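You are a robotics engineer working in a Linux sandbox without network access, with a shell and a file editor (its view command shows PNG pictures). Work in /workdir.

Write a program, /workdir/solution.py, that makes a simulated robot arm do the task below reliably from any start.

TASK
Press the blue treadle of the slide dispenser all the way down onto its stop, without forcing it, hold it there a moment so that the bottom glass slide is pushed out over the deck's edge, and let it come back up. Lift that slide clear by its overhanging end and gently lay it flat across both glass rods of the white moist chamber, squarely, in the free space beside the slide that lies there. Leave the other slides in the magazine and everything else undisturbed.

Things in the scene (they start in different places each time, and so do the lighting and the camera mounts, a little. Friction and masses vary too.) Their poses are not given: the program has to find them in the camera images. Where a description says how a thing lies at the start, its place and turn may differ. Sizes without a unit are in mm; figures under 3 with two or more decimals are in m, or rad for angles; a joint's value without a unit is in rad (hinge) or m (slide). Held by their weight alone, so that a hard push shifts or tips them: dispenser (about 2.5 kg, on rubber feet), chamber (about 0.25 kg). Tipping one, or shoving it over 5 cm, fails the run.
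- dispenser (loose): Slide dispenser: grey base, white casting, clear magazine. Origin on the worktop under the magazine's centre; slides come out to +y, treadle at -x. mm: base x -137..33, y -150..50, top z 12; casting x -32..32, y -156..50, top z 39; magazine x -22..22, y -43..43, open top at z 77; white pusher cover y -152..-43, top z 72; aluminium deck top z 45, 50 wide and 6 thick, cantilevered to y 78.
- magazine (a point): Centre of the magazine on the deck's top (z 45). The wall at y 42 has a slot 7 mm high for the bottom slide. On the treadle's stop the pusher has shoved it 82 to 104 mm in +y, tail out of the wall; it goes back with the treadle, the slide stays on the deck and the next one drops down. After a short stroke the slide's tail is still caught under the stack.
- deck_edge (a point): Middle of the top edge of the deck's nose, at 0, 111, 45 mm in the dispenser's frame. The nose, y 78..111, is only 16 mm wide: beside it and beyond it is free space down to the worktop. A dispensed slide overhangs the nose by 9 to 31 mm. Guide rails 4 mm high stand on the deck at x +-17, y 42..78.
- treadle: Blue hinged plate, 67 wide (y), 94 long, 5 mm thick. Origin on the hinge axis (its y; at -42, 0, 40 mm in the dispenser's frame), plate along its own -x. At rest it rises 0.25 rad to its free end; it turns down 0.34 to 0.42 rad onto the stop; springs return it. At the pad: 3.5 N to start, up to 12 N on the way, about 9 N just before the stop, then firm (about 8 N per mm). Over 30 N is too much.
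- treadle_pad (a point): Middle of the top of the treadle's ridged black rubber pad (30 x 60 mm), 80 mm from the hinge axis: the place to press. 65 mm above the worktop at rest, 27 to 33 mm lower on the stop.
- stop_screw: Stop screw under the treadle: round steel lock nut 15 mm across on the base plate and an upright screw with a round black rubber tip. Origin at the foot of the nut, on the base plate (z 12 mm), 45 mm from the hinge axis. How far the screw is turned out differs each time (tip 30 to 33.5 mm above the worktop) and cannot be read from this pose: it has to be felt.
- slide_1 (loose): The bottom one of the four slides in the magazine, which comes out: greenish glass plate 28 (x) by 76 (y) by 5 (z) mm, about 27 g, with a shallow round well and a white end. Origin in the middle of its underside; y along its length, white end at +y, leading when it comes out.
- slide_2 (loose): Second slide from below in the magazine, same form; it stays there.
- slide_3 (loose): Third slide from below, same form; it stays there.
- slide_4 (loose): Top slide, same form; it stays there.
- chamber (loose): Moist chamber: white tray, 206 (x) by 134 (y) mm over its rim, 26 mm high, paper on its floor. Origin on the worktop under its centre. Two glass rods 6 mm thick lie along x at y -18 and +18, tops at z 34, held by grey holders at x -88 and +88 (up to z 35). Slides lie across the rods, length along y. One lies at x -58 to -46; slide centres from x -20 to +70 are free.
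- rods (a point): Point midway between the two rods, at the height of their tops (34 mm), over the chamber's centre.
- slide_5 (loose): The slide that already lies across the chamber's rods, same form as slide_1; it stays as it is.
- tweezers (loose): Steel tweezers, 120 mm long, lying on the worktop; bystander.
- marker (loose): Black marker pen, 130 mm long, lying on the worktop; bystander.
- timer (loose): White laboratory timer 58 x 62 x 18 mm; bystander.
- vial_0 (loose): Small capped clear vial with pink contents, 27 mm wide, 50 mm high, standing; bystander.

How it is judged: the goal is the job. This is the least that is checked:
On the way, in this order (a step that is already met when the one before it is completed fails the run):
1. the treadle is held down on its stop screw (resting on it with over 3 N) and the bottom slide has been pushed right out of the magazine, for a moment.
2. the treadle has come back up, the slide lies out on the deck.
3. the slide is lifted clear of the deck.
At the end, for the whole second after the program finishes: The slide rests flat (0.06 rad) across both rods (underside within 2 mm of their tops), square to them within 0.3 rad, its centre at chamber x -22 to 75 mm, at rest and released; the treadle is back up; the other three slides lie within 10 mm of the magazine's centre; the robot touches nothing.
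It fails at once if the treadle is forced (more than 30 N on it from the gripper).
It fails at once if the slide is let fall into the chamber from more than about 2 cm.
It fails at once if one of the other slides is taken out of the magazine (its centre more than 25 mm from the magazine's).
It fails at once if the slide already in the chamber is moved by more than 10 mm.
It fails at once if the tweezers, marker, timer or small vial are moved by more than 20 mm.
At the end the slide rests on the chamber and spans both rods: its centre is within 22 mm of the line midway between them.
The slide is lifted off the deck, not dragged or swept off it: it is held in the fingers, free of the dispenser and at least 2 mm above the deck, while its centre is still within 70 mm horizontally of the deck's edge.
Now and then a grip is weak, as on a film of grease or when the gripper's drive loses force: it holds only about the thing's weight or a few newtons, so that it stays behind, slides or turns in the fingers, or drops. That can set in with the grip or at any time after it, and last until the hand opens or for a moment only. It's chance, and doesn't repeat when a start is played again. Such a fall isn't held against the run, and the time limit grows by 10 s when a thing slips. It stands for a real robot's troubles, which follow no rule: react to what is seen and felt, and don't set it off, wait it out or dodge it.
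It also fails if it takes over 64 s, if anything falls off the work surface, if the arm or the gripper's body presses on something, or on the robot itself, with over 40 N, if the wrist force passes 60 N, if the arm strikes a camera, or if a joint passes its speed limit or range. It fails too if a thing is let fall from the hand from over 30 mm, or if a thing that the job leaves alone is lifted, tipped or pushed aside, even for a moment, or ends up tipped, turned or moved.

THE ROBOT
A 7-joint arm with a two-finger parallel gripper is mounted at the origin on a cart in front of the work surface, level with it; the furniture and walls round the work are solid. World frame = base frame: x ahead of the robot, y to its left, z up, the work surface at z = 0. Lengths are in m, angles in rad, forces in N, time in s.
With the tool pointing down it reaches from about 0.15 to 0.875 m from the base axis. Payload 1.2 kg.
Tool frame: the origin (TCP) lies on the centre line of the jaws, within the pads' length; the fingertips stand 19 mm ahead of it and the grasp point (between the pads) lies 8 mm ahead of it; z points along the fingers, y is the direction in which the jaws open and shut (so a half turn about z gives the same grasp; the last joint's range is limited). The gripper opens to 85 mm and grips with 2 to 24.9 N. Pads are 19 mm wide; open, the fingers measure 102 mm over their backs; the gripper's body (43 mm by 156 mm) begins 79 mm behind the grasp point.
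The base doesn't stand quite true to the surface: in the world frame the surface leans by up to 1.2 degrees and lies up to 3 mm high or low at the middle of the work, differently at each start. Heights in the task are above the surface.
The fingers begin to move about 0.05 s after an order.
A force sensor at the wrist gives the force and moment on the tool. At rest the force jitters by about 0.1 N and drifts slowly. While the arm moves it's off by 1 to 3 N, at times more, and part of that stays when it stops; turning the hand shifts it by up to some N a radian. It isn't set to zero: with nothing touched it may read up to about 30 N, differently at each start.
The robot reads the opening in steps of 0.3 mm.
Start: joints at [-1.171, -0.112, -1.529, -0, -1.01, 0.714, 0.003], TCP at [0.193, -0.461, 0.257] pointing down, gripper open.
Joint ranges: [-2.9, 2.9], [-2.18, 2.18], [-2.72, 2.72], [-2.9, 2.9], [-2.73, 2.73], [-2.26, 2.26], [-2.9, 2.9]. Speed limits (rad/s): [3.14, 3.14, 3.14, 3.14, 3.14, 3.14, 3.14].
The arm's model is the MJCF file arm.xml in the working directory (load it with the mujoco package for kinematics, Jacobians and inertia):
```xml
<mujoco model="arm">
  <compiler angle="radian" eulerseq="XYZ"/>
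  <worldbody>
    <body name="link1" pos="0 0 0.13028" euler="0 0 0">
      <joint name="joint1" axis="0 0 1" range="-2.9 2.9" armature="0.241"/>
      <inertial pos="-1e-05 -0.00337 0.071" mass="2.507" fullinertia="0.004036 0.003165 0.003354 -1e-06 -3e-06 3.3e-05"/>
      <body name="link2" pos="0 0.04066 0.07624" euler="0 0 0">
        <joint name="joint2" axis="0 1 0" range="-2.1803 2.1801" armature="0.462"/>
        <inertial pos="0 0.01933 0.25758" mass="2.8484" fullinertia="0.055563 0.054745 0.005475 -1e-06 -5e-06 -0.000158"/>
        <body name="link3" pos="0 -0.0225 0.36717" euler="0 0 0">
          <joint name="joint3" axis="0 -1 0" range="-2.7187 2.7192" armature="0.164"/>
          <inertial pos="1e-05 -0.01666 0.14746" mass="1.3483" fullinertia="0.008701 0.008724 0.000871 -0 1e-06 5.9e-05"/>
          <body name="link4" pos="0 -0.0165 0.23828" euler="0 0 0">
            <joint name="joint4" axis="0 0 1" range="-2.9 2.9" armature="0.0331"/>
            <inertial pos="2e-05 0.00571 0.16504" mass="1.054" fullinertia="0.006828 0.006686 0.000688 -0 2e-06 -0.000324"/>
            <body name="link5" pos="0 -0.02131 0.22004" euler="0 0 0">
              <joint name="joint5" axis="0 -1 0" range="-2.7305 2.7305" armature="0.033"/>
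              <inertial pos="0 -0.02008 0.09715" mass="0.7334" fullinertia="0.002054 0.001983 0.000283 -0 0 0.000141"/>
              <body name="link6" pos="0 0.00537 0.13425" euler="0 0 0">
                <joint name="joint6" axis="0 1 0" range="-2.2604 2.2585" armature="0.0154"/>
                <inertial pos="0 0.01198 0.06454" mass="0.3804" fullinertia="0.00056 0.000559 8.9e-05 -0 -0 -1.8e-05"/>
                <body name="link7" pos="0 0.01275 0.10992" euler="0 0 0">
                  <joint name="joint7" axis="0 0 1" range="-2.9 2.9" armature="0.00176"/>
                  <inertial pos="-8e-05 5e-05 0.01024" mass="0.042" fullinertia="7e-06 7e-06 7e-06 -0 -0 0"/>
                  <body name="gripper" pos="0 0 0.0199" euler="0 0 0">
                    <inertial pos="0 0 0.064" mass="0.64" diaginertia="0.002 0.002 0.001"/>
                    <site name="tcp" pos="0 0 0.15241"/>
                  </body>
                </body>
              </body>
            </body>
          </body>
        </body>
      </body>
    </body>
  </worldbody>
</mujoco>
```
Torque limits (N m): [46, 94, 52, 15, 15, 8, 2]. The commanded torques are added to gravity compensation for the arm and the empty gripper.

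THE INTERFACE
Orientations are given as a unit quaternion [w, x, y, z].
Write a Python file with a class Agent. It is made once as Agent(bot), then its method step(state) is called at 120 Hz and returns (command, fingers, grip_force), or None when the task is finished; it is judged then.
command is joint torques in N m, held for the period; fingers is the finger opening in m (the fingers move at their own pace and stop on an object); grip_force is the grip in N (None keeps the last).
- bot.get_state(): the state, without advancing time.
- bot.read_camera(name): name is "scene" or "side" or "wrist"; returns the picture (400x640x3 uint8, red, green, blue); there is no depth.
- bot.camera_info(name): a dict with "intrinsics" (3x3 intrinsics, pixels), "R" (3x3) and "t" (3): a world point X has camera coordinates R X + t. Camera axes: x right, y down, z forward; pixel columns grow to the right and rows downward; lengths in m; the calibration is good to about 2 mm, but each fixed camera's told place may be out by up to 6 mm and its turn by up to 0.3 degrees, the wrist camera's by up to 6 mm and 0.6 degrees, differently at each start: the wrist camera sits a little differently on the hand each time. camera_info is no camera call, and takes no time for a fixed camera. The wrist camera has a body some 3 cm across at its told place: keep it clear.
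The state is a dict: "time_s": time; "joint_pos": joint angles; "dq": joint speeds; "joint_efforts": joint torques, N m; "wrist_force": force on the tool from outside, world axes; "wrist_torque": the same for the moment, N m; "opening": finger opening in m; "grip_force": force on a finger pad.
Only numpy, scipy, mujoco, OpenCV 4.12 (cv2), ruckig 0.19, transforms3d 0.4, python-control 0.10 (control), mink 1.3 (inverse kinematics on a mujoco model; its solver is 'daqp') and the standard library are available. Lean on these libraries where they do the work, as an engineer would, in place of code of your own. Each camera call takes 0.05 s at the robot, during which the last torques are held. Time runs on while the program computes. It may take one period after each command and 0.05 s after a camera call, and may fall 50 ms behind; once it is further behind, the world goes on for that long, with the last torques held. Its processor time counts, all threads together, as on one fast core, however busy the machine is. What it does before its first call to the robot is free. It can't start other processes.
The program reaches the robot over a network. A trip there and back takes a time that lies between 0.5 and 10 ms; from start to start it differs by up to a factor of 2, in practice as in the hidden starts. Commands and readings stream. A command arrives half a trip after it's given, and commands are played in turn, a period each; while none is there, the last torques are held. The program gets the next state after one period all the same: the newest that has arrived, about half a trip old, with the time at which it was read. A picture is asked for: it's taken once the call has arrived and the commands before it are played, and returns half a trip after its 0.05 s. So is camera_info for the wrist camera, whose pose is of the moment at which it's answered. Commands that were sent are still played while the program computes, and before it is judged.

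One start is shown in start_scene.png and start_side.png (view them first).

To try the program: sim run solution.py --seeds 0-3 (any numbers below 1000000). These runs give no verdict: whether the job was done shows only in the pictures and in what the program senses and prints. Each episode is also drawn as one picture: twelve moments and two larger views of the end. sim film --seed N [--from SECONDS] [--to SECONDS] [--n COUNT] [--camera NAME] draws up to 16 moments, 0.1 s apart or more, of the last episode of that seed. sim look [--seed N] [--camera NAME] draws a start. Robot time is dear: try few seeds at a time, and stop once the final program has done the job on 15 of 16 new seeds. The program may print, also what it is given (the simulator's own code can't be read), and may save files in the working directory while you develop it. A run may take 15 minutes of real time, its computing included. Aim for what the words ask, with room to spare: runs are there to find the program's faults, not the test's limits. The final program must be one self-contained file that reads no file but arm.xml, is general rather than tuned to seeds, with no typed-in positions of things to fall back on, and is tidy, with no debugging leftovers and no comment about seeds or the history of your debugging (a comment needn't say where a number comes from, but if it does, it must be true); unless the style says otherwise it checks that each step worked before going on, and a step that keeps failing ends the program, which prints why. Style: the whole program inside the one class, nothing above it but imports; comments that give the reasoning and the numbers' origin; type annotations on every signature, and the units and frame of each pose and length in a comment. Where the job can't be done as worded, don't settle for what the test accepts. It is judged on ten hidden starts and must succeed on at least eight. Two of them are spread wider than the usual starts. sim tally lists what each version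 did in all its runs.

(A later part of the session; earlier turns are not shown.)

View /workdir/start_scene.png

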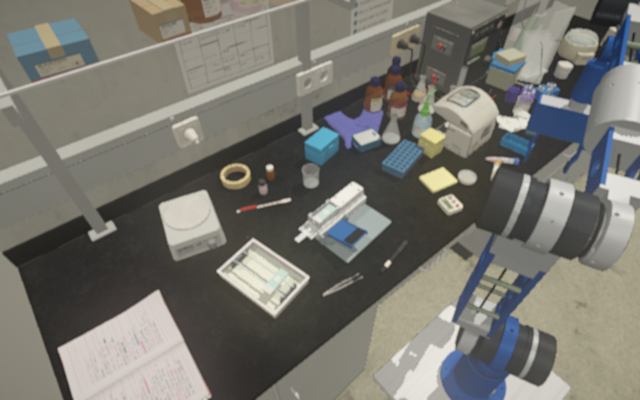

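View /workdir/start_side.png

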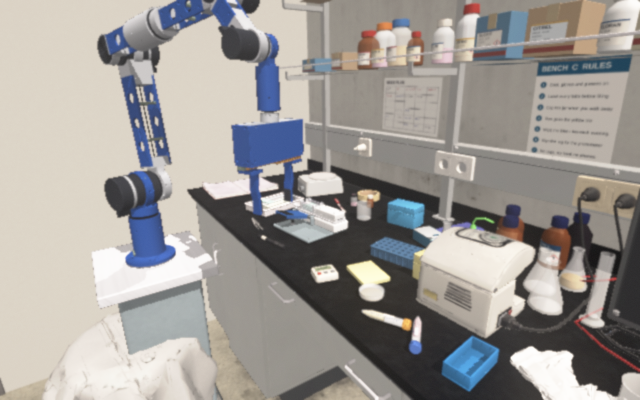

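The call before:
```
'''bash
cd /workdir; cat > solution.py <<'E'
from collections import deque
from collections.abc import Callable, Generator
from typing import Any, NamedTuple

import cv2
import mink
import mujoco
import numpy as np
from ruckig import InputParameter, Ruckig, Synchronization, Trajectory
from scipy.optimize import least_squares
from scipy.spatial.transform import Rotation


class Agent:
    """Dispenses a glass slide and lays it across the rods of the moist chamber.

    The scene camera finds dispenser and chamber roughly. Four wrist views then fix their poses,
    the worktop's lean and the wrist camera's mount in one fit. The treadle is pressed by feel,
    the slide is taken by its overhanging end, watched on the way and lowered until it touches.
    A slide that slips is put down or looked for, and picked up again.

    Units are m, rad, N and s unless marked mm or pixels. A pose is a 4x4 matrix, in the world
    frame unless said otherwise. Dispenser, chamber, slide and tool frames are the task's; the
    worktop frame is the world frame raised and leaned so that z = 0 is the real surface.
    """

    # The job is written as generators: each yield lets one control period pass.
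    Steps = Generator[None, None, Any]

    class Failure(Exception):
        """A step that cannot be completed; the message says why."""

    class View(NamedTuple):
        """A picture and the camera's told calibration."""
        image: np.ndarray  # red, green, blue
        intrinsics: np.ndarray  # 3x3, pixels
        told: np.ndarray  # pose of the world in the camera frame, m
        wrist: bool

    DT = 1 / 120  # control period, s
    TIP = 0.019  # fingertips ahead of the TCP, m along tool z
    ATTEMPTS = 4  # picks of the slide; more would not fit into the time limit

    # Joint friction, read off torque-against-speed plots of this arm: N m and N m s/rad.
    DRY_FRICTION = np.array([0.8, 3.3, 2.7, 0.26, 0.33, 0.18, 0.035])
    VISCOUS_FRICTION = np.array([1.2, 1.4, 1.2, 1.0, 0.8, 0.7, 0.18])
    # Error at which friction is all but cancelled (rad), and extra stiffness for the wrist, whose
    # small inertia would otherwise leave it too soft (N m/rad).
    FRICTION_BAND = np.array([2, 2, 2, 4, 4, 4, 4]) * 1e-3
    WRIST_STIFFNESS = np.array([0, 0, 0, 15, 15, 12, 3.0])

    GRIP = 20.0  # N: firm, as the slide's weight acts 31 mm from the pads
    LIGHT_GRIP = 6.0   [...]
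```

        self.tool_task.set_target(mink.SE3.from_matrix(self.target_pose()))
        # The spare freedom draws joints 4 and 6 to their start angles, but only while the arm
        # moves anyway, so that a resting hand is not stirred.
        posture = self.ik.q
        posture[[3, 5]] += min(2.0, 40 * moving) * min(dt, 0.1) * (self.home - posture)[[3, 5]]
        self.posture_task.set_target(posture)
        for _ in range(1 if dt < 1.5 * self.DT else 2):
            change = mink.solve_ik(self.ik, [self.tool_task, self.posture_task], 1.0, "daqp", limits=[])
            self.ik.integrate_inplace(change, 1.0)
        return self.ik.q

    def torques(self) -> np.ndarray:
        """Computed-torque servo with friction compensation, N m."""
        now, q = self.state["time_s"], self.state["joint_pos"]
        then, last_reference, last_speed, last_error = self.previous
        if self.parked:
            self.previous = (now, last_reference, np.zeros(7), last_reference - q)
            return np.zeros(7)
        dt = max(now - then, self.DT)
        reference = self.reference(dt, np.abs(last_speed).max())
        speed = (reference - last_reference) / dt
        acceleration = np.clip((speed - last_speed) / dt, -8, 8)
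        # Readings trail commands by about two periods, so they are compared with that past.
        error = reference - 2 * self.DT * speed - q
        self.previous = (now, reference, speed, error)

        self.data.qpos[:], self.data.qvel[:] = q, speed
        mujoco.mj_forward(self.model, self.data)
        inertia, jacobian = np.zeros((7, 7)), np.zeros((3, 7))
        mujoco.mj_fullM(self.model, self.data, inertia)
        mujoco.mj_jacSite(self.model, self.data, jacobian, None, 0)

        # 20 rad/s at a damping ratio of 0.7. The drives have play and a 30 Hz mode, and "dq" is the
        # motors' speed while "joint_pos" is the links' angle. Damping each inertia by its own
        # speed acts on their joint momentum, which that mode hardly changes.
        motors = self.model.dof_armature
        spring = 400 * inertia @ error + self.WRIST_STIFFNESS * error
        damper = (35 * motors * (speed - 1.5 * self.DT * acceleration - self.state["dq"])
                  + 28 * (inertia - np.diag(motors)) @ (error - last_error) / dt)
        # The integral only has to make up for misjudged friction; bounding it keeps contacts soft.
        self.integral = np.clip(self.integral + 5 * spring * self.DT,
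                                -self.DRY_FRICTION / 2, self.DRY_FRICTION / 2)
        friction = (0.9 * self.DRY_FRICTION * np.tanh(speed / 0.005 + error / self.FRICTION_BAND)
                    + self.VISCOUS_FRICTION * speed)
        return (inertia @ acceleration + self.data.qfrc_bias + spring + damper + self.integral
                + friction - self.push * jacobian[2])

    def force(self) -> float:
        """Upward force on the tool (N, not zeroed), averaged over 0.05 s."""
        return float(np.mean(list(self.forces)[-6:]))

    def wait(self, duration: float) -> Steps:
        """Holds the target for a time, s."""
        end = self.state["time_s"] + duration
        while self.state["time_s"] < end:
            yield

    def tare(self) -> Steps:
        """Rests and returns the force reading with nothing touched, N along world z."""
        yield from self.wait(0.3)
        return float(np.mean(self.forces))

    def move(self, tool: np.ndarray, speed: float = 0.4, acceleration: float = 1.0,
             stop: Callable[[], bool] | None = None) -> Steps:
        """Moves straight to a world tool pose (m, m/s, m/s^2); True if `stop` made it brake."""
        plan = InputParameter(6)
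        plan.current_position, plan.target_position = self.target, self.coordinates(tool)
        # Turning at 1.3 rad/s leaves joint 7 room under its 3.14 rad/s to undo joint 1's swing.
        plan.max_velocity = [speed] * 3 + [1.3, 0.7, 0.7]
        plan.max_acceleration = [acceleration] * 3 + [3.5, 2.0, 2.0]
        plan.max_jerk = [8 * acceleration] * 3 + [25.0, 15.0, 15.0]
        plan.synchronization = Synchronization.Phase
        path = Trajectory(6)
        Ruckig(6).calculate(plan, path)
        if self.parked:
            self.parked = False
            yield from self.wait(2 * self.DT)  # lets the clock catch up with any long computation
        t, pace, clock, stopped = 0.0, 1.0, self.state["time_s"], False
        while t < path.duration and pace > 0:
            stopped = stopped or (stop is not None and stop())
            elapsed, clock = self.state["time_s"] - clock, self.state["time_s"]
            if stopped:  # slows the path's own clock, which brakes at twice the acceleration
                pace = max(0.0, pace - elapsed * 2 * acceleration / speed)
            t = min(t + pace * elapsed, path.duration)
            self.target = np.array(path.at_time(t)[0])
            yield
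        return stopped

    def lower(self, tool: np.ndarray, speed: float, limit: float) -> Steps:
        """Moves to a world tool pose (m, m/s); True if a force over `limit` (N) stopped it."""
        zero = yield from self.tare()
        return (yield from self.move(tool, speed, 0.3, lambda: self.force() - zero > limit))

    def rise(self, height: float) -> Steps:
        """Goes straight up until the fingertips are at least `height` (m) above the worktop."""
        climb = height + self.TIP - self.height(self.target_pose())
        if climb > 0.002:
            yield from self.move(self.pose(z=climb) @ self.target_pose(), 0.15, 0.6)

    def release(self) -> Steps:
        """Opens the fingers just enough to clear the slide, and withdraws them."""
        self.fingers = self.AJAR
        yield from self.wait(0.4)
        if self.state["opening"] < self.AJAR - 0.008:
            yield from self.wait(0.6)
        if self.state["opening"] < self.AJAR - 0.008:
            raise self.Failure("the fingers do not open")
        yield from self.move(self.target_pose() @ self.pose(z=-0.015), 0.08, 0.5)
        yield from self.rise(0.09)  # above the magazine, the tallest thing nearby

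    # ---------------------------------------------------------------- cameras

    def picture(self, name: str) -> View:
        """Takes a picture with the named camera."""
        image = self.bot.read_camera(name)
        info = self.bot.camera_info(name)
        self.state = self.bot.get_state()
        told = np.eye(4)
        told[:3, :3], told[:3, 3] = info["R"], info["t"]
        return self.View(image, np.array(info["intrinsics"]), told, name == "wrist")

    def still(self) -> Steps:
        """Returns a wrist view with the arm parked, so that picture and told pose agree."""
        yield from self.wait(0.12)
        self.parked = True
        yield from self.wait(0.08)
        view = self.picture("wrist")
        self.camera_in_tool = np.linalg.inv(view.told @ self.tool_pose())
        return view

    def look(self, frame: np.ndarray, x: float, y: float, z: float,
             yaw: float = -np.pi / 2, pitch: float = 0) -> Steps:
        """Returns a view with the camera at x, y, z (m) in `frame`, the hand turned as by hand()."""
        turned = self.reachable(frame @ self.pose(x, y, z, yaw, 0, np.pi)) @ self.pose(pitch=-pitch)
        yield from self.move(turned @ self.pose(*-self.camera_in_tool[:3, 3]))
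        return (yield from self.still())

    def extrinsics(self, view: View) -> np.ndarray:
        """Corrected pose of the world in the camera frame, m."""
        return self.pose(*self.mount) @ view.told if view.wrist else view.told

    def project(self, view: View, points: np.ndarray) -> np.ndarray:
        """Pixels of world points (m)."""
        seen = self.apply(self.extrinsics(view), points) @ view.intrinsics.T
        return seen[..., :2] / np.maximum(seen[..., 2:], 1e-3)

    def backproject(self, view: View, pixels: np.ndarray, height: float) -> np.ndarray:
        """Points (m, worktop frame) at `height` (m) that appear at the pixels."""
        camera = np.linalg.inv(self.extrinsics(view) @ self.worktop())
        rays = np.c_[pixels, np.ones(len(pixels))] @ (camera[:3, :3] @ np.linalg.inv(view.intrinsics)).T
        return camera[:3, 3] + rays * (height - camera[2, 3]) / rays[:, 2:]

    @staticmethod
    def sample(image: np.ndarray, pixels: np.ndarray) -> np.ndarray:
        """Image values at a two-dimensional array of pixels; zero outside the picture."""
        return cv2.remap(image, pixels.astype(np.float32), None, cv2.INTER_LINEAR).astype(np.float32)

    def plan_view(self, view: View, height: float, cell: float) -> tuple[np.ndarray, np.ndarray]:
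        """Grid of x, y (m, worktop frame) over the arm's reach, and its colours at `height` (m)."""
        grid = np.mgrid[0.15:0.875:cell, -0.7:0.7:cell].transpose(1, 2, 0)
        points = self.apply(self.worktop(), np.dstack([grid, np.full(grid.shape[:2], height)]))
        return grid, self.sample(view.image, self.project(view, points))

    # ---------------------------------------------------------------- dispenser and chamber

    def match(self, view: View, faces: tuple, spacing: float, place: np.ndarray,
              shifts: np.ndarray, turns: np.ndarray) -> tuple[float, np.ndarray]:
        """Best colour correlation of faces, sampled `spacing` mm apart, and the place that has it.

        Places are x, y, yaw in the worktop frame; shifts (m) and turns (rad) are tried round `place`.
        """
        grid = np.mgrid[-17:18, -17:18].reshape(2, -1).T * spacing
        values = np.full((len(grid), 4), np.nan)
        for x0, x1, y0, y1, z, colour in faces:
            values[((grid >= (x0, y0)) & (grid <= (x1, y1))).all(axis=1)] = (z, *colour)
        used = ~np.isnan(values[:, 0])
        points = np.c_[grid, values[:, 0]][used] / 1000
        wanted = (values[used, 1:] - values[used, 1:].mean()).ravel().astype(np.float32)
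        wanted /= np.linalg.norm(wanted)

        centres = place[:2] + np.stack(np.meshgrid(shifts, shifts), axis=-1).reshape(-1, 2)
        camera = view.intrinsics @ (self.extrinsics(view) @ self.worktop())[:3]
        offsets = (centres @ camera[:, :2].T + camera[:, 3]).astype(np.float32)[:, None]
        best = (-1.0, place)
        for yaw in place[2] + turns:
            seen = offsets + (self.apply(self.pose(yaw=yaw), points) @ camera[:, :3].T).astype(np.float32)
            found = self.sample(view.image, seen[..., :2] / seen[..., 2:]).reshape(len(centres), -1)
            scores = found @ wanted / (found.std(axis=1) * np.sqrt(len(wanted)) + 1)
            if scores.max() > best[0]:
                best = (float(scores.max()), np.r_[centres[scores.argmax()], yaw])
        return best

    def find_roughly(self, view: View) -> None:
        """Places dispenser and chamber to about 1 cm, trying the bluest and the whitest patches."""
        grid, top = self.plan_view(view, 0.04, 0.008)
        blue = cv2.blur(top[..., 2] - top[..., :2].max(axis=2), (7, 7))
        white = cv2.blur(top.min(axis=2), (15, 15)) - 0.7 * cv2.blur(top.min(axis=2), (31, 31))
        steps = np.arange(-3, 4)
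        # The blue patch's middle is 75 mm along -x from the dispenser's origin, so that shape is
        # turned about there. The chamber's shape repeats after a half turn.
        for name, cue, offset, circle in (("dispenser", blue, 75, 2 * np.pi), ("chamber", white, 0, np.pi)):
            faces = tuple((x0 + offset, x1 + offset, *rest) for x0, x1, *rest in self.FACES[name])
            peaks = np.argwhere(cue == cv2.dilate(cue, np.ones((11, 11))))
            rough = [self.match(view, faces, 14, np.r_[grid[tuple(peak)], 0], steps[1:-1] * 0.012,
                                np.arange(-circle / 2, circle / 2, 0.15))
                     for peak in peaks[np.argsort(-cue[tuple(peaks.T)])[:8]]]
            fine = [self.match(view, faces, 10, place, steps * 0.004, steps * 0.04)
                    for _, place in sorted(rough, key=lambda found: -found[0])[:3]]
            if name == "chamber":  # other white boxes have a like outline, but no rod holders
                fine = [((2 * score + self.match(view, self.HOLDER_FACES, 6, place, steps * 0.003,
                                                 np.zeros(1))[0]) / 3, place) for score, place in fine]
            score, place = max(fine, key=lambda found: found[0])
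            if score < 0.5:
                raise self.Failure(f"the {name} is not to be seen (best match {score:.2f})")
            self.places[name] = place + offset / 1000 * np.array([np.cos(place[2]), np.sin(place[2]), 0])

    def trace(self, name: str, view: View, reach: int) -> tuple[np.ndarray, np.ndarray, np.ndarray]:
        """Looks for a thing's edges within `reach` pixels of where they are expected.

        Returns points on them (m, the thing's frame), the pixels found and the edges' image normals.
        """
        points, ahead = [], []
        for x0, y0, x1, y1, z in self.EDGES[name]:
            length = np.hypot(x1 - x0, y1 - y0)
            points.append(np.linspace((x0, y0, z), (x1, y1, z), int(np.clip(length / 2, 2, 20))))
            ahead.append(points[-1] + ((x1 - x0) / length, (y1 - y0) / length, 0))
        points, ahead, frame = np.vstack(points) / 1000, np.vstack(ahead) / 1000, self.frame(name)
        pixels = self.project(view, self.apply(frame, points))
        along = self.project(view, self.apply(frame, ahead)) - pixels
        normals = along[:, ::-1] * (-1, 1) / np.linalg.norm(along, axis=1, keepdims=True)
        # Where the side face (6 mm or more) shows, the outline is not the top edge.
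        side = ((self.project(view, self.apply(frame, points - (0, 0, 0.006))) - pixels) * normals).sum(axis=1)

        # The greatest relative fall in brightness is the step to the worktop, not a shadow's edge.
        offsets = np.arange(-reach - 2, reach + 2.1, 0.5)
        colours = self.sample(view.image, pixels[:, None] + offsets[:, None] * normals[:, None])
        level = colours[..., 1]
        peak = ((level[:, :-4] - level[:, 4:]) / (level[:, 4:] + 40))[:, 2:-2].argmax(axis=1) + 4
        rows, window = np.arange(len(peak))[:, None], peak[:, None] + np.arange(-4, 5)
        profile = level[rows, window]
        falls = np.maximum(-np.diff(profile, axis=1), 0) ** 2
        shift = (falls * (offsets[window[:, 1:]] - 0.25)).sum(axis=1) / (falls.sum(axis=1) + 1e-6)
        blue = (colours[..., 2] - colours[..., 0])[rows, window].max(axis=1) > 40  # finger or treadle
        inside = (pixels > 8).all(axis=1) & (pixels < (632, 340)).all(axis=1)  # and above the hand's body
        good = (profile[:, 0] > 1.6 * profile[:, -1] + 10) & (side < 0.7) & inside & ~blue
        return points[good], (pixels + shift[:, None] * normals)[good], normals[good]

    def adjust(self) -> int:
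        """Fits camera mount, worktop and both places to the edges in all sightings so far.

        Returns how many edge points of the latest sighting agree with the fit to a pixel.
        """
        # Spreads of the mount's shift (m) and turn (rad) and of the worktop's height and lean, from
        # the task's tolerances, and of how far bright things bleed over their edges (pixels).
        prior = np.array([0.004] * 3 + [0.007] * 3 + [0.01, 0.015, 0.015, 0.3])
        x = start = np.r_[self.mount, self.surface, 0, self.places["dispenser"], self.places["chamber"]]

        def misses(x: np.ndarray) -> list[np.ndarray]:
            """Adopts the values and returns each sighting's edge errors, pixels."""
            self.mount, self.surface = x[:6], x[6:9]
            self.places = {"dispenser": x[10:13], "chamber": x[13:16]}
            frames = {name: self.frame(name) for name in self.places}
            return [((pixels - self.project(view, self.apply(frames[name], points))) * normals).sum(axis=1) - x[9]
                    for (name, view), (points, pixels, normals) in zip(self.sightings, traces)]

        def residuals(x: np.ndarray, scale: float) -> np.ndarray:
            """Cauchy-weighted edge errors and priors; the last term holds a place not yet sighted."""
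            errors = np.concatenate(misses(x)) / scale
            return np.r_[np.sign(errors) * np.sqrt(np.log1p(errors ** 2)), x[:10] / prior, x[10:] - start[10:]]

        for reach, scale in ((9, 2.0), (3, 0.5)):
            traces = [self.trace(name, view, reach) for name, view in self.sightings]
            x = least_squares(residuals, x, args=(scale,), x_scale="jac", max_nfev=10, ftol=1e-4).x
            latest = misses(x)[-1]
        return int((np.abs(latest) < 1).sum())

    def sight(self, name: str, x: float, y: float, z: float, yaw: float, pitch: float = 0) -> Steps:
        """Adds a view from x, y, z (m, the thing's frame) to the fit, and returns it."""
        for _ in range(2):
            view = yield from self.look(self.frame(name), x, y, z, yaw, pitch)
            if all(name != seen for seen, _ in self.sightings):
                _, self.places[name] = self.match(view, self.FACES[name], 10, self.places[name],
                                                  np.arange(-7, 8) * 0.003, np.arange(-5, 6) * 0.025)
            self.sightings.append((name, view))
            if self.adjust() >= 45:  # more than two of the chamber's four sides
                return view
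            self.sightings.pop()
        raise self.Failure(f"the {name}'s outline does not fit what the wrist camera sees")

    def survey(self) -> Steps:
        """Finds dispenser, chamber and the slide in it."""
        self.camera_in_tool = np.linalg.inv(self.picture("wrist").told @ self.tool_pose())
        self.find_roughly(self.picture("scene"))
        # Views from different yaws tell the camera's sideways offset from the things' places; the
        # pitched one tells its offset along the fingers from the worktop's height.
        yield from self.sight("dispenser", -0.01, 0.0, 0.32, np.pi - 0.8)
        view = yield from self.sight("chamber", 0.045, 0.0, 0.31, np.pi)
        yield from self.sight("chamber", 0.0, -0.05, 0.28, -np.pi / 2, 0.45)
        yield from self.sight("dispenser", 0.0, 0.04, 0.27, -np.pi / 2)

        # The other slide lies about 52 mm along -x, which settles the chamber's half turn.
        fits = []
        for x in (-0.052, 0.052):
            for yaw in (0, np.pi):
                guess = self.frame("chamber") @ self.pose(x, 0, self.RODS, yaw)
                fits.append((yield from self.fit_slide([view], guess, (0.004, 0.003, 0, 0, 0, 0.05))))
        score, self.other_slide = max(fits, key=lambda found: found[0])
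        if score < 0.4:
            raise self.Failure("no slide is seen in the chamber, so its free space is unknown")
        if (np.linalg.inv(self.frame("chamber")) @ self.other_slide)[0, 3] > 0:
            self.places["chamber"] = self.places["chamber"] + (0, 0, np.pi)

    # ---------------------------------------------------------------- seeing a slide

    @staticmethod
    def slide_outline() -> tuple[np.ndarray, np.ndarray, np.ndarray, np.ndarray]:
        """Points on a slide's edges (m, slide frame) and the directions across them.

        Also, for each, whether green glass lies behind it and whether it is on the outer rim.
        Measured in the wrist picture: the white end begins at y 19.5 mm; the well is 17 mm wide
        and centred at y -8 mm.
        """
        rows = [(side * 14, y, side, 0, y < 19.5, 1) for side in (-1, 1) for y in np.linspace(-35, 35, 15)]
        for x in np.linspace(-11, 11, 7):
            rows += [(x, -38, 0, -1, 1, 1), (x, 38, 0, 1, 0, 1), (x, 19.5, 0, 1, 1, 0)]
        rows += [(8.5 * np.cos(a), 8.5 * np.sin(a) - 8, -np.cos(a), -np.sin(a), 1, 0)
                 for a in np.arange(14) * np.pi / 7]
        x, y, across_x, across_y, green, rim = np.array(rows).T
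        return np.c_[x, y, 0 * x + 5] / 1000, np.c_[across_x, across_y, 0 * x], green, rim

    def silhouette(self, view: View, frame: np.ndarray, corners: np.ndarray) -> np.ndarray:
        """Mask of the pixels covered by a convex body, its corners (m) given in `frame`."""
        mask = np.zeros(view.image.shape[:2], np.uint8)
        points = self.apply(frame, corners)
        if self.apply(self.extrinsics(view), points)[:, 2].min() > 0.02:
            cv2.fillConvexPoly(mask, cv2.convexHull(self.project(view, points).round().astype(np.int32)), 1)
        return mask > 0

    def cues(self, view: View, hide_others: bool) -> np.ndarray:
        """Per pixel: the glass's green tint (about 1), log brightness, and 1 where usable."""
        red, green, blue = cv2.split(view.image.astype(np.float32))
        # The hand and the coloured things on the bench are far more saturated than the glass.
        most, least = np.maximum(np.maximum(red, green), blue), np.minimum(np.minimum(red, green), blue)
        hidden = cv2.dilate((most - least > 0.35 * most + 14).astype(np.uint8), np.ones((3, 3))) > 0
        if hide_others:
            hidden |= self.silhouette(view, self.frame("dispenser"), self.box(-20, 20, -41, 41, 45, 70))
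            hidden |= self.silhouette(view, self.other_slide, self.box(-15.5, 15.5, -39.5, 39.5, 0, 5))
        tint = np.clip((green - 0.7 * red - 0.3 * blue) / 35, 0, 1.5) * ~hidden
        return cv2.GaussianBlur(cv2.merge([tint, np.log(green + 20), (~hidden).astype(np.float32)]), (5, 5), 0.7)

    def fit_slide(self, views: list[View], guess: np.ndarray, spread: tuple[float, ...],
                  pivot: float = 0.0, hide_others: bool = False) -> Steps:
        """Fits a slide's world pose (m) to views by the cross-entropy method: returns score and pose.

        `spread` is the doubt about the guess along (m) and about (rad) the slide's x, y and z, the
        turns being about the point at y = `pivot` (m). The score is the mean edge contrast, 0 to 1.
        """
        points, across, green, rim = self.outline
        centre = np.array([0, pivot, 0.0025])
        seen = []
        for view in views:
            to_camera = self.extrinsics(view) @ guess
            # Where the camera sees a side face, the outline is that face's lower edge.
            facing = ((np.linalg.inv(to_camera)[:3, 3] - points) * across).sum(axis=1) > 0
            seen.append((self.cues(view, hide_others), view.intrinsics @ to_camera[:3],
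                         points * np.where((facing * rim)[:, None], (1, 1, 0), 1) - centre))
            yield

        mean, score = np.zeros(6), 0.0
        for width, shrink in ((0.003, 1.0), (0.0013, 0.35), (0.0006, 0.12)):
            covariance = np.diag(np.square(spread)) * shrink ** 2
            for _ in range(5):
                trials = self.random.multivariate_normal(mean, covariance, 160, check_valid="ignore")
                trials[0] = mean
                turns = Rotation.from_rotvec(trials[:, 3:]).as_matrix()
                total, count = np.zeros(len(trials)), np.zeros(len(trials))
                for cues, camera, edge in seen:
                    pairs = np.vstack([edge - width * across, edge + width * across])
                    rays = (pairs @ (camera[:, :3] @ turns).transpose(0, 2, 1)
                            + ((trials[:, :3] + centre) @ camera[:, :3].T + camera[:, 3])[:, None])
                    inner, outer = np.split(self.sample(cues, rays[..., :2] / rays[..., 2:]), 2, axis=1)
                    # Overexposure wipes out the tint, but only when the background is dark.
                    contrast = np.maximum((inner - outer)[..., 0] * green, (inner - outer)[..., 1] * rim / 2)
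                    usable = np.minimum(inner[..., 2], outer[..., 2]) > 0.95
                    total += (np.sqrt(np.clip(contrast, 0, 1)) * usable).sum(axis=1)
                    count += usable.sum(axis=1)
                best = trials[np.argsort(-total)[:16]]
                mean, covariance = best.mean(axis=0), 0.7 * np.cov(best.T) + 0.3 * covariance
                score = total[0] / max(count[0], len(points) * len(views) / 2)
                yield
        change = np.eye(4)
        change[:3, :3] = Rotation.from_rotvec(mean[3:]).as_matrix()
        change[:3, 3] = mean[:3] + centre - change[:3, :3] @ centre
        return float(score), guess @ change

    def slide_guesses(self, view: View) -> list[np.ndarray]:
        """World poses (m) that could explain slide-sized patches other than the known slides."""
        cues = self.cues(view, hide_others=True)
        known = (self.silhouette(view, self.frame("dispenser"), self.box(-35, 35, -158, 113, 0, 77))
                 | self.silhouette(view, self.frame("chamber"), self.box(-106, 106, -70, 70, 0, 34)))
        glare = (view.image.min(axis=2) > 235) & ~known
        # Closing fills the well; opening removes the rods, which have a little of the same tint.
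        mask = cv2.morphologyEx(((cues[..., 0] > 0.3) | glare).astype(np.uint8), cv2.MORPH_CLOSE, np.ones((3, 3)))
        contours, _ = cv2.findContours(mask, cv2.RETR_LIST, cv2.CHAIN_APPROX_SIMPLE)
        for contour in contours:
            if cv2.contourArea(contour) < 900:
                cv2.drawContours(mask, [contour], 0, 1, cv2.FILLED)
        mask = cv2.morphologyEx(mask, cv2.MORPH_OPEN, cv2.getStructuringElement(cv2.MORPH_ELLIPSE, (13, 13)))
        contours, _ = cv2.findContours(mask, cv2.RETR_EXTERNAL, cv2.CHAIN_APPROX_NONE)

        guesses = []
        for contour in contours:
            for height in (0.0, 0.018, self.RODS, 0.055):  # worktop, leaning, rods, dispenser
                outline = self.backproject(view, contour[:, 0], height + 0.005)[:, :2] * 1000
                (x, y), (across, along), angle = cv2.minAreaRect(outline.astype(np.float32))
                if across > along:
                    across, along, angle = along, across, angle + 90
                if 15 < across < 42 and 25 < along < 100:
                    # A patch of the green part alone is centred 9 mm from the slide's middle.
                    shift = self.pose(y=0.009 if along < 68 else 0)
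                    guesses += [self.worktop() @ self.pose(x / 1000, y / 1000, height, np.radians(yaw)) @ shift
                                for yaw in (angle, angle + 180)]
        return guesses

    def best_fit(self, views: list[View], guesses: list[np.ndarray], spread: tuple[float, ...]) -> Steps:
        """Fits each guess (world pose, m) as fit_slide() does; returns the best score and pose."""
        # The arm is parked, so the fits can run straight through, far faster than a round per period.
        fits = [(0.0, np.eye(4))]
        for guess in guesses:
            fit = self.fit_slide(views, guess, spread, hide_others=True)
            try:
                while True:
                    next(fit)
            except StopIteration as finished:
                fits.append(finished.value)
            yield
        return max(fits, key=lambda found: found[0])

    def search(self, near: np.ndarray) -> Steps:
        """Returns the world pose (m) of the loose slide, last known near a world pose."""
        self.fingers = 0.085
        yield from self.rise(0.09)
        x, y = (np.linalg.inv(self.worktop()) @ near)[:2, 3]
        yaw = self.target[3]
        for dx, dy, z in ((0, 0, 0.27), (-0.05, -0.07, 0.36), (-0.05, 0.07, 0.36)):
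            first = yield from self.look(self.worktop(), x + dx, y + dy, z, yaw, 0.1)
            guesses = self.slide_guesses(first)
            score, slide = yield from self.best_fit([first], guesses, (0.003, 0.005, 0.002, 0.1, 0.05, 0.08))
            if score < 0.35:
                continue
            # A second view from 80 mm to the side, towards the robot, gives height and tilt.
            around = self.worktop() @ self.pose(*(np.linalg.inv(self.worktop()) @ slide)[:2, 3], yaw=self.target[3])
            side = -np.sign(around[:2, 1] @ around[:2, 3])
            second = yield from self.look(around, 0.0, side * 0.08, 0.26, 0.0, 0.1)
            guesses = [guess for guess in guesses if np.linalg.norm((guess - slide)[:2, 3]) < 0.05]
            views = [first, second]
            score, slide = yield from self.best_fit(views, guesses, (0.003, 0.005, 0.007, 0.3, 0.15, 0.08))
            score, slide = yield from self.best_fit(views, [slide] * 2, (0.001, 0.001, 0.003, 0.1, 0.1, 0.02))
            if score > 0.4:
                return slide
        raise self.Failure("the slide is not to be found")

    # ---------------------------------------------------------------- the treadle

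    def press(self) -> Steps:
        """Presses the treadle onto its stop, holds it and lets it up; True if the stop was felt."""
        dispenser = self.frame("dispenser")

        def above_pad(z: float) -> np.ndarray:
            """World tool pose with the fingertips at z (m, dispenser frame) on the pad's arc."""
            return self.reachable(dispenser @ self.hand(np.interp(z, (0.035, 0.066), (-0.122, -0.118)), 0, z))

        def ease() -> bool:
            """Takes the push away at 25 N/s, about as fast as the treadle's resistance falls."""
            self.push = max(0.0, self.push - 25 * self.DT)
            return False

        self.fingers = 0.0
        yield from self.move(above_pad(0.095))
        level = 0.073  # m, dispenser z: the pad rests at 0.065 and stops at 0.032 to 0.038
        yield from self.move(above_pad(level), 0.1, 0.6)
        zero = yield from self.tare()
        # 17 N is well over the 12 N that the way down can take and well under the 30 N allowed.
        # The advance slows as the force nears it; a force that stays high means the stop.
        held, deadline = 0.0, self.state["time_s"] + 6
        while held < 0.7 and self.state["time_s"] < deadline:
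            force = self.force() - zero
            tips = self.height(self.tool_pose()) - self.TIP
            level = max(level - np.clip(0.004 * (17 - force), 0, 0.022) * self.DT, 0.024)
            # The servo alone is too soft to follow against the springs, so its lag builds a push.
            rate = 6000 * (tips - level) if force < 14.5 else 3 * (17 - force)
            self.push = float(np.clip(self.push + rate * self.DT, 0, 16))
            self.target = self.coordinates(above_pad(level))
            held = held + self.DT if force > 14.5 else 0.0
            yield
        yield from self.move(above_pad(0.045), 0.04, 0.3, ease)
        yield from self.move(above_pad(0.072), 0.05, 0.3, ease)
        self.push = 0.0
        yield from self.rise(0.095)
        return held >= 0.7 and tips < 0.042

    def treadle_is_up(self, view: View) -> bool:
        """Seen from above the nose, a lowered treadle shows its black pad where a raised one is blue."""
        points = np.linspace((-0.101, 0.005, 0.057), (-0.101, 0.025, 0.057), 9)  # m, dispenser frame
        red, _, blue = self.sample(view.image, self.project(view, self.apply(self.frame("dispenser"), points))[None])[0].T
        return bool(np.median(blue - red) > 25)

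    def dispense(self) -> Steps:
        """Works the treadle and returns the world pose (m) of the slide on the deck."""
        dispenser = self.frame("dispenser")
        for _ in range(2):
            on_stop = yield from self.press()
            self.fingers = 0.085
            view = yield from self.look(dispenser, 0.0, 0.115, 0.245)
            if not self.treadle_is_up(view):
                yield from self.wait(1.0)
                view = yield from self.still()
                if not self.treadle_is_up(view):
                    raise self.Failure("the treadle does not come back up")
            # A full stroke leaves the slide's centre at y 82 to 104 mm; below 81 its tail is caught.
            guesses = [dispenser @ self.pose(0, y, self.DECK) for y in np.arange(0.072, 0.109, 0.006)]
            score, slide = yield from self.best_fit([view], guesses, (0.001, 0.003, 0, 0, 0, 0.02))
            out = score > 0.4 and (np.linalg.inv(dispenser) @ slide)[1, 3] > 0.0805
            if on_stop and out:
                return slide
            if on_stop or out:  # another stroke could push a second slide out
                raise self.Failure("no slide lies out on the deck after a full stroke" if on_stop
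                                   else "the slide is out, but the treadle's stop was not felt")
        raise self.Failure("the treadle does not go down to its stop")

    # ---------------------------------------------------------------- handling the slide

    def gripping(self) -> bool:
        """Whether the fingers stand a slide's width (28 mm) apart."""
        return 0.024 < self.state["opening"] < 0.032

    def inspect(self) -> Steps:
        """Looks at the gripped slide; returns how far (m) an end has strayed, inf if it isn't seen."""
        view = self.picture("wrist")._replace(told=np.linalg.inv(self.camera_in_tool))  # tool frame as world
        pivot = np.linalg.inv(self.held)[1, 3]
        score, seen = yield from self.fit_slide([view], self.held, (0.0007, 0.0015, 0.001, 0.15, 0, 0), pivot)
        ends = np.array([(0, -0.038, 0), (0, 0.038, 0)])
        stray = np.linalg.norm(self.apply(seen, ends) - self.apply(self.held, ends), axis=1).max()
        return float(stray) if score > 0.4 and self.gripping() else np.inf

    def slipped(self) -> Steps:
        """Whether two looks running show the slide gone or over 7 mm (0.1 rad) out of place."""
        return (yield from self.inspect()) > 0.007 and (yield from self.inspect()) > 0.007

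    def watch(self) -> Steps:
        """Looks about three times a second; ends when the slide has slipped."""
        while True:
            yield from self.wait(0.12)
            if (yield from self.slipped()):
                return

    def choose_grasp(self, slide: np.ndarray) -> np.ndarray:
        """Tool pose (m, slide frame) for a slide at a world pose (m), wherever it has come to lie."""
        dispenser = self.frame("dispenser")
        on_deck = np.linalg.inv(dispenser) @ slide
        if np.all(np.abs(on_deck[:3, 3] - (0, 0.095, self.DECK)) < (0.008, 0.018, 0.004)) and on_deck[1, 1] > 0.95:
            # The overhanging end: the 19 mm pads cover its last 16.5 mm, and the tips reach 2 mm
            # below the slide, where there is free space.
            return np.linalg.inv(slide) @ self.reachable(slide @ self.hand(0, 0.031, -0.002))
        # Elsewhere the tips must stay above the slide's support; take the roomiest place, and
        # among equals the one nearest the middle.
        options = []
        for y in (0.0, 0.01, -0.01, 0.02, -0.02, 0.03, -0.03):
            tool = slide @ self.hand(0, y, 0.0008)
            if tool[:2, 0] @ self.target_pose()[:2, 0] < 0:
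                tool = tool @ self.pose(yaw=np.pi)
            tool = self.reachable(tool)
            room = self.clearance(self.apply(tool, self.hand_points()))
            options.append((min(room, 0.003) - 0.05 * abs(y), tool))
        room, tool = max(options, key=lambda option: option[0])
        if room < -0.004 or slide[2, 2] < 0.65:
            raise self.Failure("the slide lies where the fingers cannot take it")
        return np.linalg.inv(slide) @ tool

    def pick(self, slide: np.ndarray) -> Steps:
        """Grips the slide at a world pose (m) and lifts it clear; False if it did not come along."""
        grasp = self.choose_grasp(slide)
        tool, self.held = slide @ grasp, np.linalg.inv(grasp)
        self.fingers, self.grip = self.AJAR, self.GRIP
        approach = tool @ self.pose(z=-0.018)
        if self.height(approach) < 0.08:  # come down steeply past the chamber's rim and the dispenser
            yield from self.move(self.pose(z=0.11 - self.height(approach)) @ approach)
        yield from self.move(approach, 0.25, 0.8)
        if (yield from self.lower(tool, 0.025, 4.0)):
            tool = self.tool_pose() @ self.pose(z=-0.0007)
            if (self.held @ np.linalg.inv(slide) @ tool)[2, 3] < -0.003:  # landed on the slide or beside it
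                yield from self.release()
                return False
            yield from self.move(tool, 0.02, 0.3)
        yield from self.wait(0.15)
        self.fingers = 0.0
        yield from self.wait(0.45)
        if self.gripping():
            # On the deck the tail can be 1 mm from the magazine, so the lift leans away from it.
            away = 0.010 if grasp[2, 3] < self.TIP else 0.0
            lifted = self.pose(z=0.02) @ slide @ self.pose(y=away) @ np.linalg.inv(slide) @ tool
            yield from self.move(lifted, 0.06, 0.4)
            if not (yield from self.slipped()):
                return True
            print("The slide slipped as it was lifted; taking it anew.")
            if self.gripping():  # it has turned, one end still down: lay it back
                self.grip = self.LIGHT_GRIP
                yield from self.lower(tool, 0.03, 8.0)
        yield from self.release()
        return False

    def resting_pose(self) -> np.ndarray:
        """World pose (m) that the held slide is to have on the rods."""
        # Chamber x 25 mm is the middle of the free space. Shifting a tenth of the way to the pads
        # (3 mm for an end grip) keeps the fingertips 3 mm outside the nearer rod.
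        shift = self.pose(y=0.1 * np.linalg.inv(self.held)[1, 3])
        options = [self.frame("chamber") @ self.pose(0.025, 0, self.RODS, yaw) @ shift for yaw in (0, np.pi)]

        def effort(slide: np.ndarray) -> float:
            """The hand's turn to get there (rad), plus a penalty if joint 7 lacks the range."""
            tool = slide @ np.linalg.inv(self.held)
            return abs(self.coordinates(tool)[3] - self.target[3]) + 10 * (self.reachable(tool) is not tool)
        return min(options, key=effort)

    def carry(self, tool: np.ndarray) -> Steps:
        """Carries the slide to above a world tool pose (m); False if it slipped on the way."""
        # The tips travel 60 mm up, over the 50 mm vial, or higher if the dispenser is in the way.
        body = np.vstack([self.hand_points(), self.apply(self.held, self.box(-14, 14, -38, 38, 0, 5))])
        for height in (0.06, 0.095):
            start, end = (self.pose(z=max(0.0, height + self.TIP - self.height(pose))) @ pose
                          for pose in (self.target_pose(), tool))
            way = np.linspace(self.coordinates(start), self.coordinates(end), 12)
            if self.clearance(np.vstack([self.apply(self.pose(*at[:5], at[5] + np.pi), body) for at in way])) > 0.005:
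                break
        watching = self.watch()

        def lost() -> bool:
            """Runs the watch for a period; True once the slide has slipped."""
            return next(watching, True) is True or not self.gripping()

        if start[2, 3] > self.target[2] + 0.002 and (yield from self.move(start, 0.1, 0.4, lost)):
            return False
        return not (yield from self.move(end, 0.15, 0.4, lost))

    def lay(self, tool: np.ndarray) -> Steps:
        """Lowers the slide until it touches the rods, expected at a world tool pose (m), and lets go."""
        # A slide that has turned meets the far rod early; a light grip then lets the rod level it.
        above = self.pose(z=0.005) @ tool
        if (yield from self.lower(above, 0.05, 4.0)):
            self.grip = self.LIGHT_GRIP
            yield from self.lower(above, 0.03, 5.0)
        # 1.5 N stands clear of the sensor's noise at this speed. The way ends 2.5 mm below the
        # expected height, as a weak grip would yield without that much force.
        for _ in range(2):
            touched = self.gripping() and (yield from self.lower(self.pose(z=-0.0025) @ tool, 0.008, 1.5))
            if not touched or self.tool_pose()[2, 3] < tool[2, 3] + 0.002:
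                break
            self.grip = self.LIGHT_GRIP
        yield from self.release()

    def free_spot(self) -> np.ndarray:
        """Point (m, worktop frame) near the hand with bare worktop all round it."""
        bare = None
        for _, view in self.sightings:  # a cell counts as bare if any survey view shows it dark
            grid, top = self.plan_view(view, 0.0, 0.002)
            level = top.max(axis=2)
            dark = (level > 0) & (level < 2 * np.percentile(view.image.max(axis=2), 35) + 8)
            dark &= top[..., 2] < top[..., 0] + 15  # not the hand
            bare = dark if bare is None else bare | dark
        room = cv2.distanceTransform(cv2.medianBlur(bare.astype(np.uint8), 3), cv2.DIST_L2, 5) * 0.002
        merit = np.minimum(room, 0.07) - 0.1 * np.linalg.norm(grid - self.target[:2], axis=2)
        best = np.unravel_index(merit.argmax(), merit.shape)
        if room[best] < 0.035:
            raise self.Failure("the slide has turned in the fingers and there is no room to put it down")
        return grid[best]

    def put_down(self) -> Steps:
        """Lays a slide that has turned in the fingers, by any angle, flat on the worktop."""
        # Its long end, `length` m from the pads, is set down and the hand draws back along an arc
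        # about it. The hand's 0.3 rad lean keeps even a hanging slide from meeting the worktop
        # end-on, and the arc is 15 % too wide, so that the end is dragged and never driven.
        side = 1.0 if self.held[0, 3] >= 0 else -1.0
        length = abs(self.held[0, 3]) + 0.042
        spot = self.worktop() @ self.pose(*self.free_spot())
        hand = self.hand_points()

        def arc(yaw: float, angle: float) -> np.ndarray:
            """World tool pose (m) for a slide at `angle` to the worktop, the hand at `yaw` (rad)."""
            back = side * (0.6 * length - 1.15 * length * np.cos(angle))
            return spot @ self.pose(yaw=yaw) @ self.hand(back, 0, 0.002 + length * np.sin(angle), 0,
                                                         -0.3 * side * np.sin(angle))

        def merit(yaw: float) -> float:
            """Room (m) for the hand along the arc, less a little for turning it."""
            tools = [arc(yaw, angle) for angle in (0, 0.5, 1.0, np.pi / 2)]
            if any(self.reachable(tool) is not tool for tool in tools):
                return -np.inf
            room = self.clearance(np.vstack([self.apply(tool, hand) for tool in tools]))
            return min(room, 0.02) - 0.003 * abs(yaw - self.target[3])

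        self.parked = True
        yield
        yaw = max(self.target[3] + np.arange(-6, 7) * np.pi / 12, key=merit)
        yield from self.move(self.pose(z=length + 0.045 + self.TIP - self.height(self.target_pose()))
                             @ self.target_pose(), 0.15, 0.5, lambda: not self.gripping())
        for climb in (0.04, 0.0):
            if self.gripping():
                yield from self.move(self.pose(z=climb) @ arc(yaw, np.pi / 2), 0.15, 0.5, lambda: not self.gripping())
        if self.gripping():
            self.grip = self.LIGHT_GRIP
            for phase in np.linspace(0, np.pi, 200):  # 1.7 s, easing in and out
                self.target = self.coordinates(arc(yaw, np.pi / 4 * (1 + np.cos(phase))))
                yield

    def lies_well(self, slide: np.ndarray) -> bool:
        """Whether a slide at a world pose (m) lies flat and square across the rods' free part."""
        local = np.linalg.inv(self.frame("chamber")) @ slide
        x, y, z = local[:3, 3]
        return bool(-0.015 < x < 0.065 and abs(y) < 0.01 and abs(z - self.RODS) < 0.003
                    and abs(local[0, 1]) < 0.12 and np.hypot(local[2, 0], local[2, 1]) < 0.12)

    # ---------------------------------------------------------------- the job

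    def transfer(self, slide: np.ndarray) -> Steps:
        """Brings the slide from a world pose (m) onto the rods, and sees that it lies there."""
        for _ in range(self.ATTEMPTS):
            if (yield from self.pick(slide)):
                tool = self.resting_pose() @ np.linalg.inv(self.held)
                if (yield from self.carry(tool)):
                    yield from self.lay(tool)
                else:
                    print("The slide slipped on the way; taking it anew.")
                    if self.gripping():
                        yield from self.put_down()
                    yield from self.release()
            slide = yield from self.search(self.target_pose() @ self.held)
            if self.lies_well(slide):
                return
        raise self.Failure(f"the slide is not on the rods after {self.ATTEMPTS} attempts")

    def run(self) -> Steps:
        """The whole job; a step that fails for good ends it with the reason printed."""
        try:
            yield from self.survey()
            slide = yield from self.dispense()
            yield from self.transfer(slide)
            print("Done: the slide lies across both rods.")
        except self.Failure as failure:
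            print(f"Stopped: {failure}.")
        self.parked = True  # the last torques are held after the end
        yield
E
cat > dev.py <<'E'
import sys,pickle,time,os,numpy as np
sys.path.insert(0,'/workdir')
import solution
from scipy.spatial.transform import Rotation
np.set_printoptions(precision=3,suppress=True,linewidth=200)
def six(T): return np.r_[T[:3,3]*1e3,Rotation.from_matrix(T[:3,:3]).as_euler('ZYX')]
inv=np.linalg.inv
class Agent(solution.Agent):
    def __init__(s,bot):
        s.shots=[];s.log=[];s.ins=[]
        super().__init__(bot)
        s.tag='%d'%(abs(s.state['wrist_force'][2])*1e4)+'_%d'%(time.time()%1e5)
        print('tag',s.tag)
    def P(s,*a): print('%.1f'%s.state['time_s'],*a)
    def picture(s,*a,**k):
        v=super().picture(*a,**k)
        sh=dict(view=tuple(v),t=s.state['time_s'],tool=s.tool_pose(),opening=s.state['opening'],mount=s.mount.copy(),surface=s.surface.copy(),places={k:x.copy() for k,x in s.places.items()},held=s.held,cit=s.camera_in_tool,other=s.other_slide)
        with open(f'/workdir/d/{s.tag}.pk','ab') as f: pickle.dump(([sh],s.log),f)
        s.log=[]
        return v
    def adjust(s):
        n=super().adjust(); s.ins.append(n)
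        if len(s.sightings)==4: s.P('adj',s.ins,'mount',s.mount*1e3,'surf',s.surface*1e3,*s.places.values()); s.ins=[]
        return n
    def best_fit(s,v,g,sp):
        r=yield from super().best_fit(v,g,sp); s.P('fit',len(v),len(g),'%.2f'%r[0],'D',six(inv(s.frame('dispenser'))@r[1]),'C',six(inv(s.frame('chamber'))@r[1])); return r
    def fit_slide(s,*a,**k):
        r=yield from super().fit_slide(*a,**k); s.sc=r[0]; return r
    def inspect(s):
        r=yield from super().inspect(); s.ins.append('%.1f/%.2f'%(r*1e3,s.sc)); return r
    def lower(s,tool,sp,lim):
        r=yield from super().lower(tool,sp,lim)
        if r or sp<.01: s.P('lower',sp,r,'slide z %.1f'%(s.height(s.tool_pose()@s.held)*1e3),'tips %.1f'%(s.height(s.tool_pose())*1e3-19))
        return r
    def release(s):
        s.P('release',*s.ins); s.ins=[]
        yield from super().release()
    def press(s):
        g=super().press(); rec=[]
        while True:
            try: next(g)
            except StopIteration as e: r=e.value; break
            rec.append((s.height(s.tool_pose())*1e3-19,s.force())); yield
        rec=np.array(rec); k=rec[:,0].argmin(); i=np.argmax(rec[:,0]<70); f=rec[:,1]-np.median(rec[i-20:i,1]); j=i+np.argmax(f[i:]>2.5)
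        s.P('press',r,'touch %.1f bottom %.1f Fmax %.1f t>14 %.2f'%(rec[j-3,0],rec[k,0],f.max(),(f>14).sum()/120)); return r
    def step(s,st):
        r=super().step(st); st=s.state
        if r is None:
            with open(f'/workdir/d/{s.tag}.pk','ab') as f: pickle.dump(([],s.log),f)
            return None
        s.log.append(np.r_[st['time_s'],s.previous[3],st['joint_pos'],st['dq'],st['wrist_force'],s.target[:3],s.tool_pose()[:3,3],st['opening'],st['grip_force'],s.push])
        return r
E
cat > t4.py <<'E'
from ld import *
import time
from dev import six,inv
def run(g):
    try:
        while True: next(g)
    except StopIteration as e: return e.value
if __name__=='__main__':
  a=agent();S,L=load('244035');f=S[-1];a.mount=f['mount'];a.surface=f['surface'];a.places=f['places'];V=lambda i:a.View(*S[i]['view'])
  a.camera_in_tool=inv(V(6).told@S[6]['tool']);a.other_slide=a.frame('chamber')@a.pose(-.02,0,.034)
  print(a.treadle_is_up(V(6)),[len(a.trace('dispenser',V(i),3)[0]) for i in(2,5)])
  D=a.frame('dispenser');t=time.process_time()
  sc,T=run(a.best_fit([V(6)],[D @ a.pose(0, y, a.DECK) for y in np.arange(0.072, 0.109, 0.006)], (0.001, 0.003, 0, 0, 0, 0.02)));print(sc,six(inv(D)@T),time.process_time()-t)
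  for th in (0,.15,.3):
    H=inv(a.hand(0,.031,-.002));a.held=H@a.pose(0,.031,.0025,roll=-th)@a.pose(0,-.031,-.0025)
    for i in range(8,17):
      v=V(i)._replace(told=inv(a.camera_in_tool));sc,T=run(a.fit_slide([v],a.held,(0.0007, 0.0015, 0.001, 0.15, 0, 0),.031));print(th,i,round(sc,2),six(inv(H)@T))
E
OMP_NUM_THREADS=1 python t4.py; sed -i 's/^a=agent()/a=agent();m0=a.match\ndef m(*x):\n    r=m0(*x)\n    if x[2]<14:print(x[2],round(r[0],2),end=" ")\n    return r\na.match=m;0/; s/a.DISPENSER_EDGES/a.EDGES["dispenser"]/; s/a.CHAMBER_EDGES/a.EDGES["chamber"]/' t1.py; python t1.py
```

```text
True [110, 95]
0.6305743885576945 [  0.146 100.115  45.     -0.002   0.     -0.   ] 0.6611322660000001
0 8 0.31 [ 0.366  1.876 -4.957  0.     0.     0.15 ]
0 9 0.28 [ 0.391  3.048 -6.361  0.     0.     0.228]
0 10 0.62 [ 0.521  0.283 -1.559  0.     0.     0.023]
0 11 0.75 [ 0.406  0.722 -0.812  0.     0.     0.025]
0 12 0.75 [ 0.457  0.555 -1.007  0.     0.     0.025]
0 13 0.74 [ 0.403 -0.029 -1.78   0.     0.     0.014]
0 14 0.66 [ 0.474  0.249 -1.361  0.     0.     0.02 ]
0 15 0.63 [ 0.345 -0.054 -1.528  0.     0.     0.04 ]
0 16 0.6 [ 0.472 -0.275 -2.035  0.     0.     0.054]
0.15 8 0.31 [ 0.277  2.174 -4.22   0.     0.     0.148]
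0.15 9 0.29 [ 0.298  3.943 -4.601  0.     0.     0.232]
0.15 10 0.65 [ 0.303  0.578 -1.106  0.     0.     0.014]
0.15 11 0.75 [ 0.458  0.375 -1.312  0.     0.     0.018]
0.15 12 0.76 [ 0.416 -0.014 -1.859  0.     0.     0.011]
0.15 13 0.74 [ 0.299  0.49  -0.998  0.     0.     0.018]
0.15 14 0.67 [ 0.377  0.655 -0.947  0.     0.     0.016]
0.15 15 0.64 [ 0.37  -0.426 -1.984  0.     0.     0.03 ]
0.15 16 0.63 [ 0.387 -0.789 -2.504  0.     0.     0.026]
0.3 8 0.31 [ 0.367  1.317 -3.693  0.     0.     0.098]
0.3 9 0.3 [ 0.449  1.263 -5.346  0.     0.     0.131]
0.3 10 0.66 [ 0.332  0.477 -1.271  0.     0.     0.007]
0.3 11 0.76 [ 0.396  0.636 -0.916  0.     0.     0.02 ]
0.3 12 0.76 [ 0.301  1.025 -0.425  0.     0.     0.021]
0.3 13 0.74 [ 0.303  0.318 -1.278  0.     0.     0.014]
0.3 14 0.67 [ 0.437  0.626 -1.042  0.     0.     0.015]
0.3 15 0.64 [ 0.373 -0.74  -2.357  0.     0.     0.023]
0.3 16 0.63 [ 0.398 -0.836 -2.551  0.     0.     0.025]
10 0.86 10 0.5 10 0.44 10 0.85 10 0.74 10 0.57 6 0.66 6 0.6 6 0.23 0.5757276309999999
10 0.83 10 0.49 10 0.47 10 0.86 10 0.74 10 0.64 6 0.65 6 0.58 6 0.43 0.5295971509999999
10 0.84 10 0.53 10 0.49 10 0.85 10 0.77 10 0.65 6 0.66 6 0.6 6 0.31 0.4487770229999999
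10 0.84 10 0.51 10 0.53 10 0.83 10 0.75 10 0.64 6 0.66 6 0.6 6 0.36 0.46333709000000045
10 0.77 10 0.58 10 0.53 10 0.92 10 0.78 10 0.53 6 0.77 6 0.62 6 0.53 0.3698081980000003
10 0.79 10 0.6 10 0.52 10 0.91 10 0.77 10 0.63 6 0.65 6 0.7 6 0.31 0.5638921449999996
10 0.8 10 0.52 10 0.48 10 0.93 10 0.8 10 0.66 6 0.69 6 0.68 6 0.36 0.5520941610000003
10 0.77 10 0.59 10 0.57 10 0.91 10 0.76 10 0.65 6 0.57 6 0.72 6 0.32 0.5689829599999996
10 0.79 10 0.61 10 0.58 10 0.94 10 0.79 10 0.64 6 0.63 6 0.7 6 0.42 0.5667381169999999
10 0.76 10 0.58 10 0.41 10 0.89 10 0.76 10 0.55 6 0.49 6 0.68 6 0.21 0.5782128109999993
10 0.84 10 0.5 10 0.52 10 0.85 10 0.73 10 0.63 6 0.64 6 0.58 6 0.2 0.6326585330000007
10 0.83 10 0.5 10 0.49 10 0.9 10 0.77 10 0.64 6 0.63 6 0.62 6 0.44 0.6466579790000004
```

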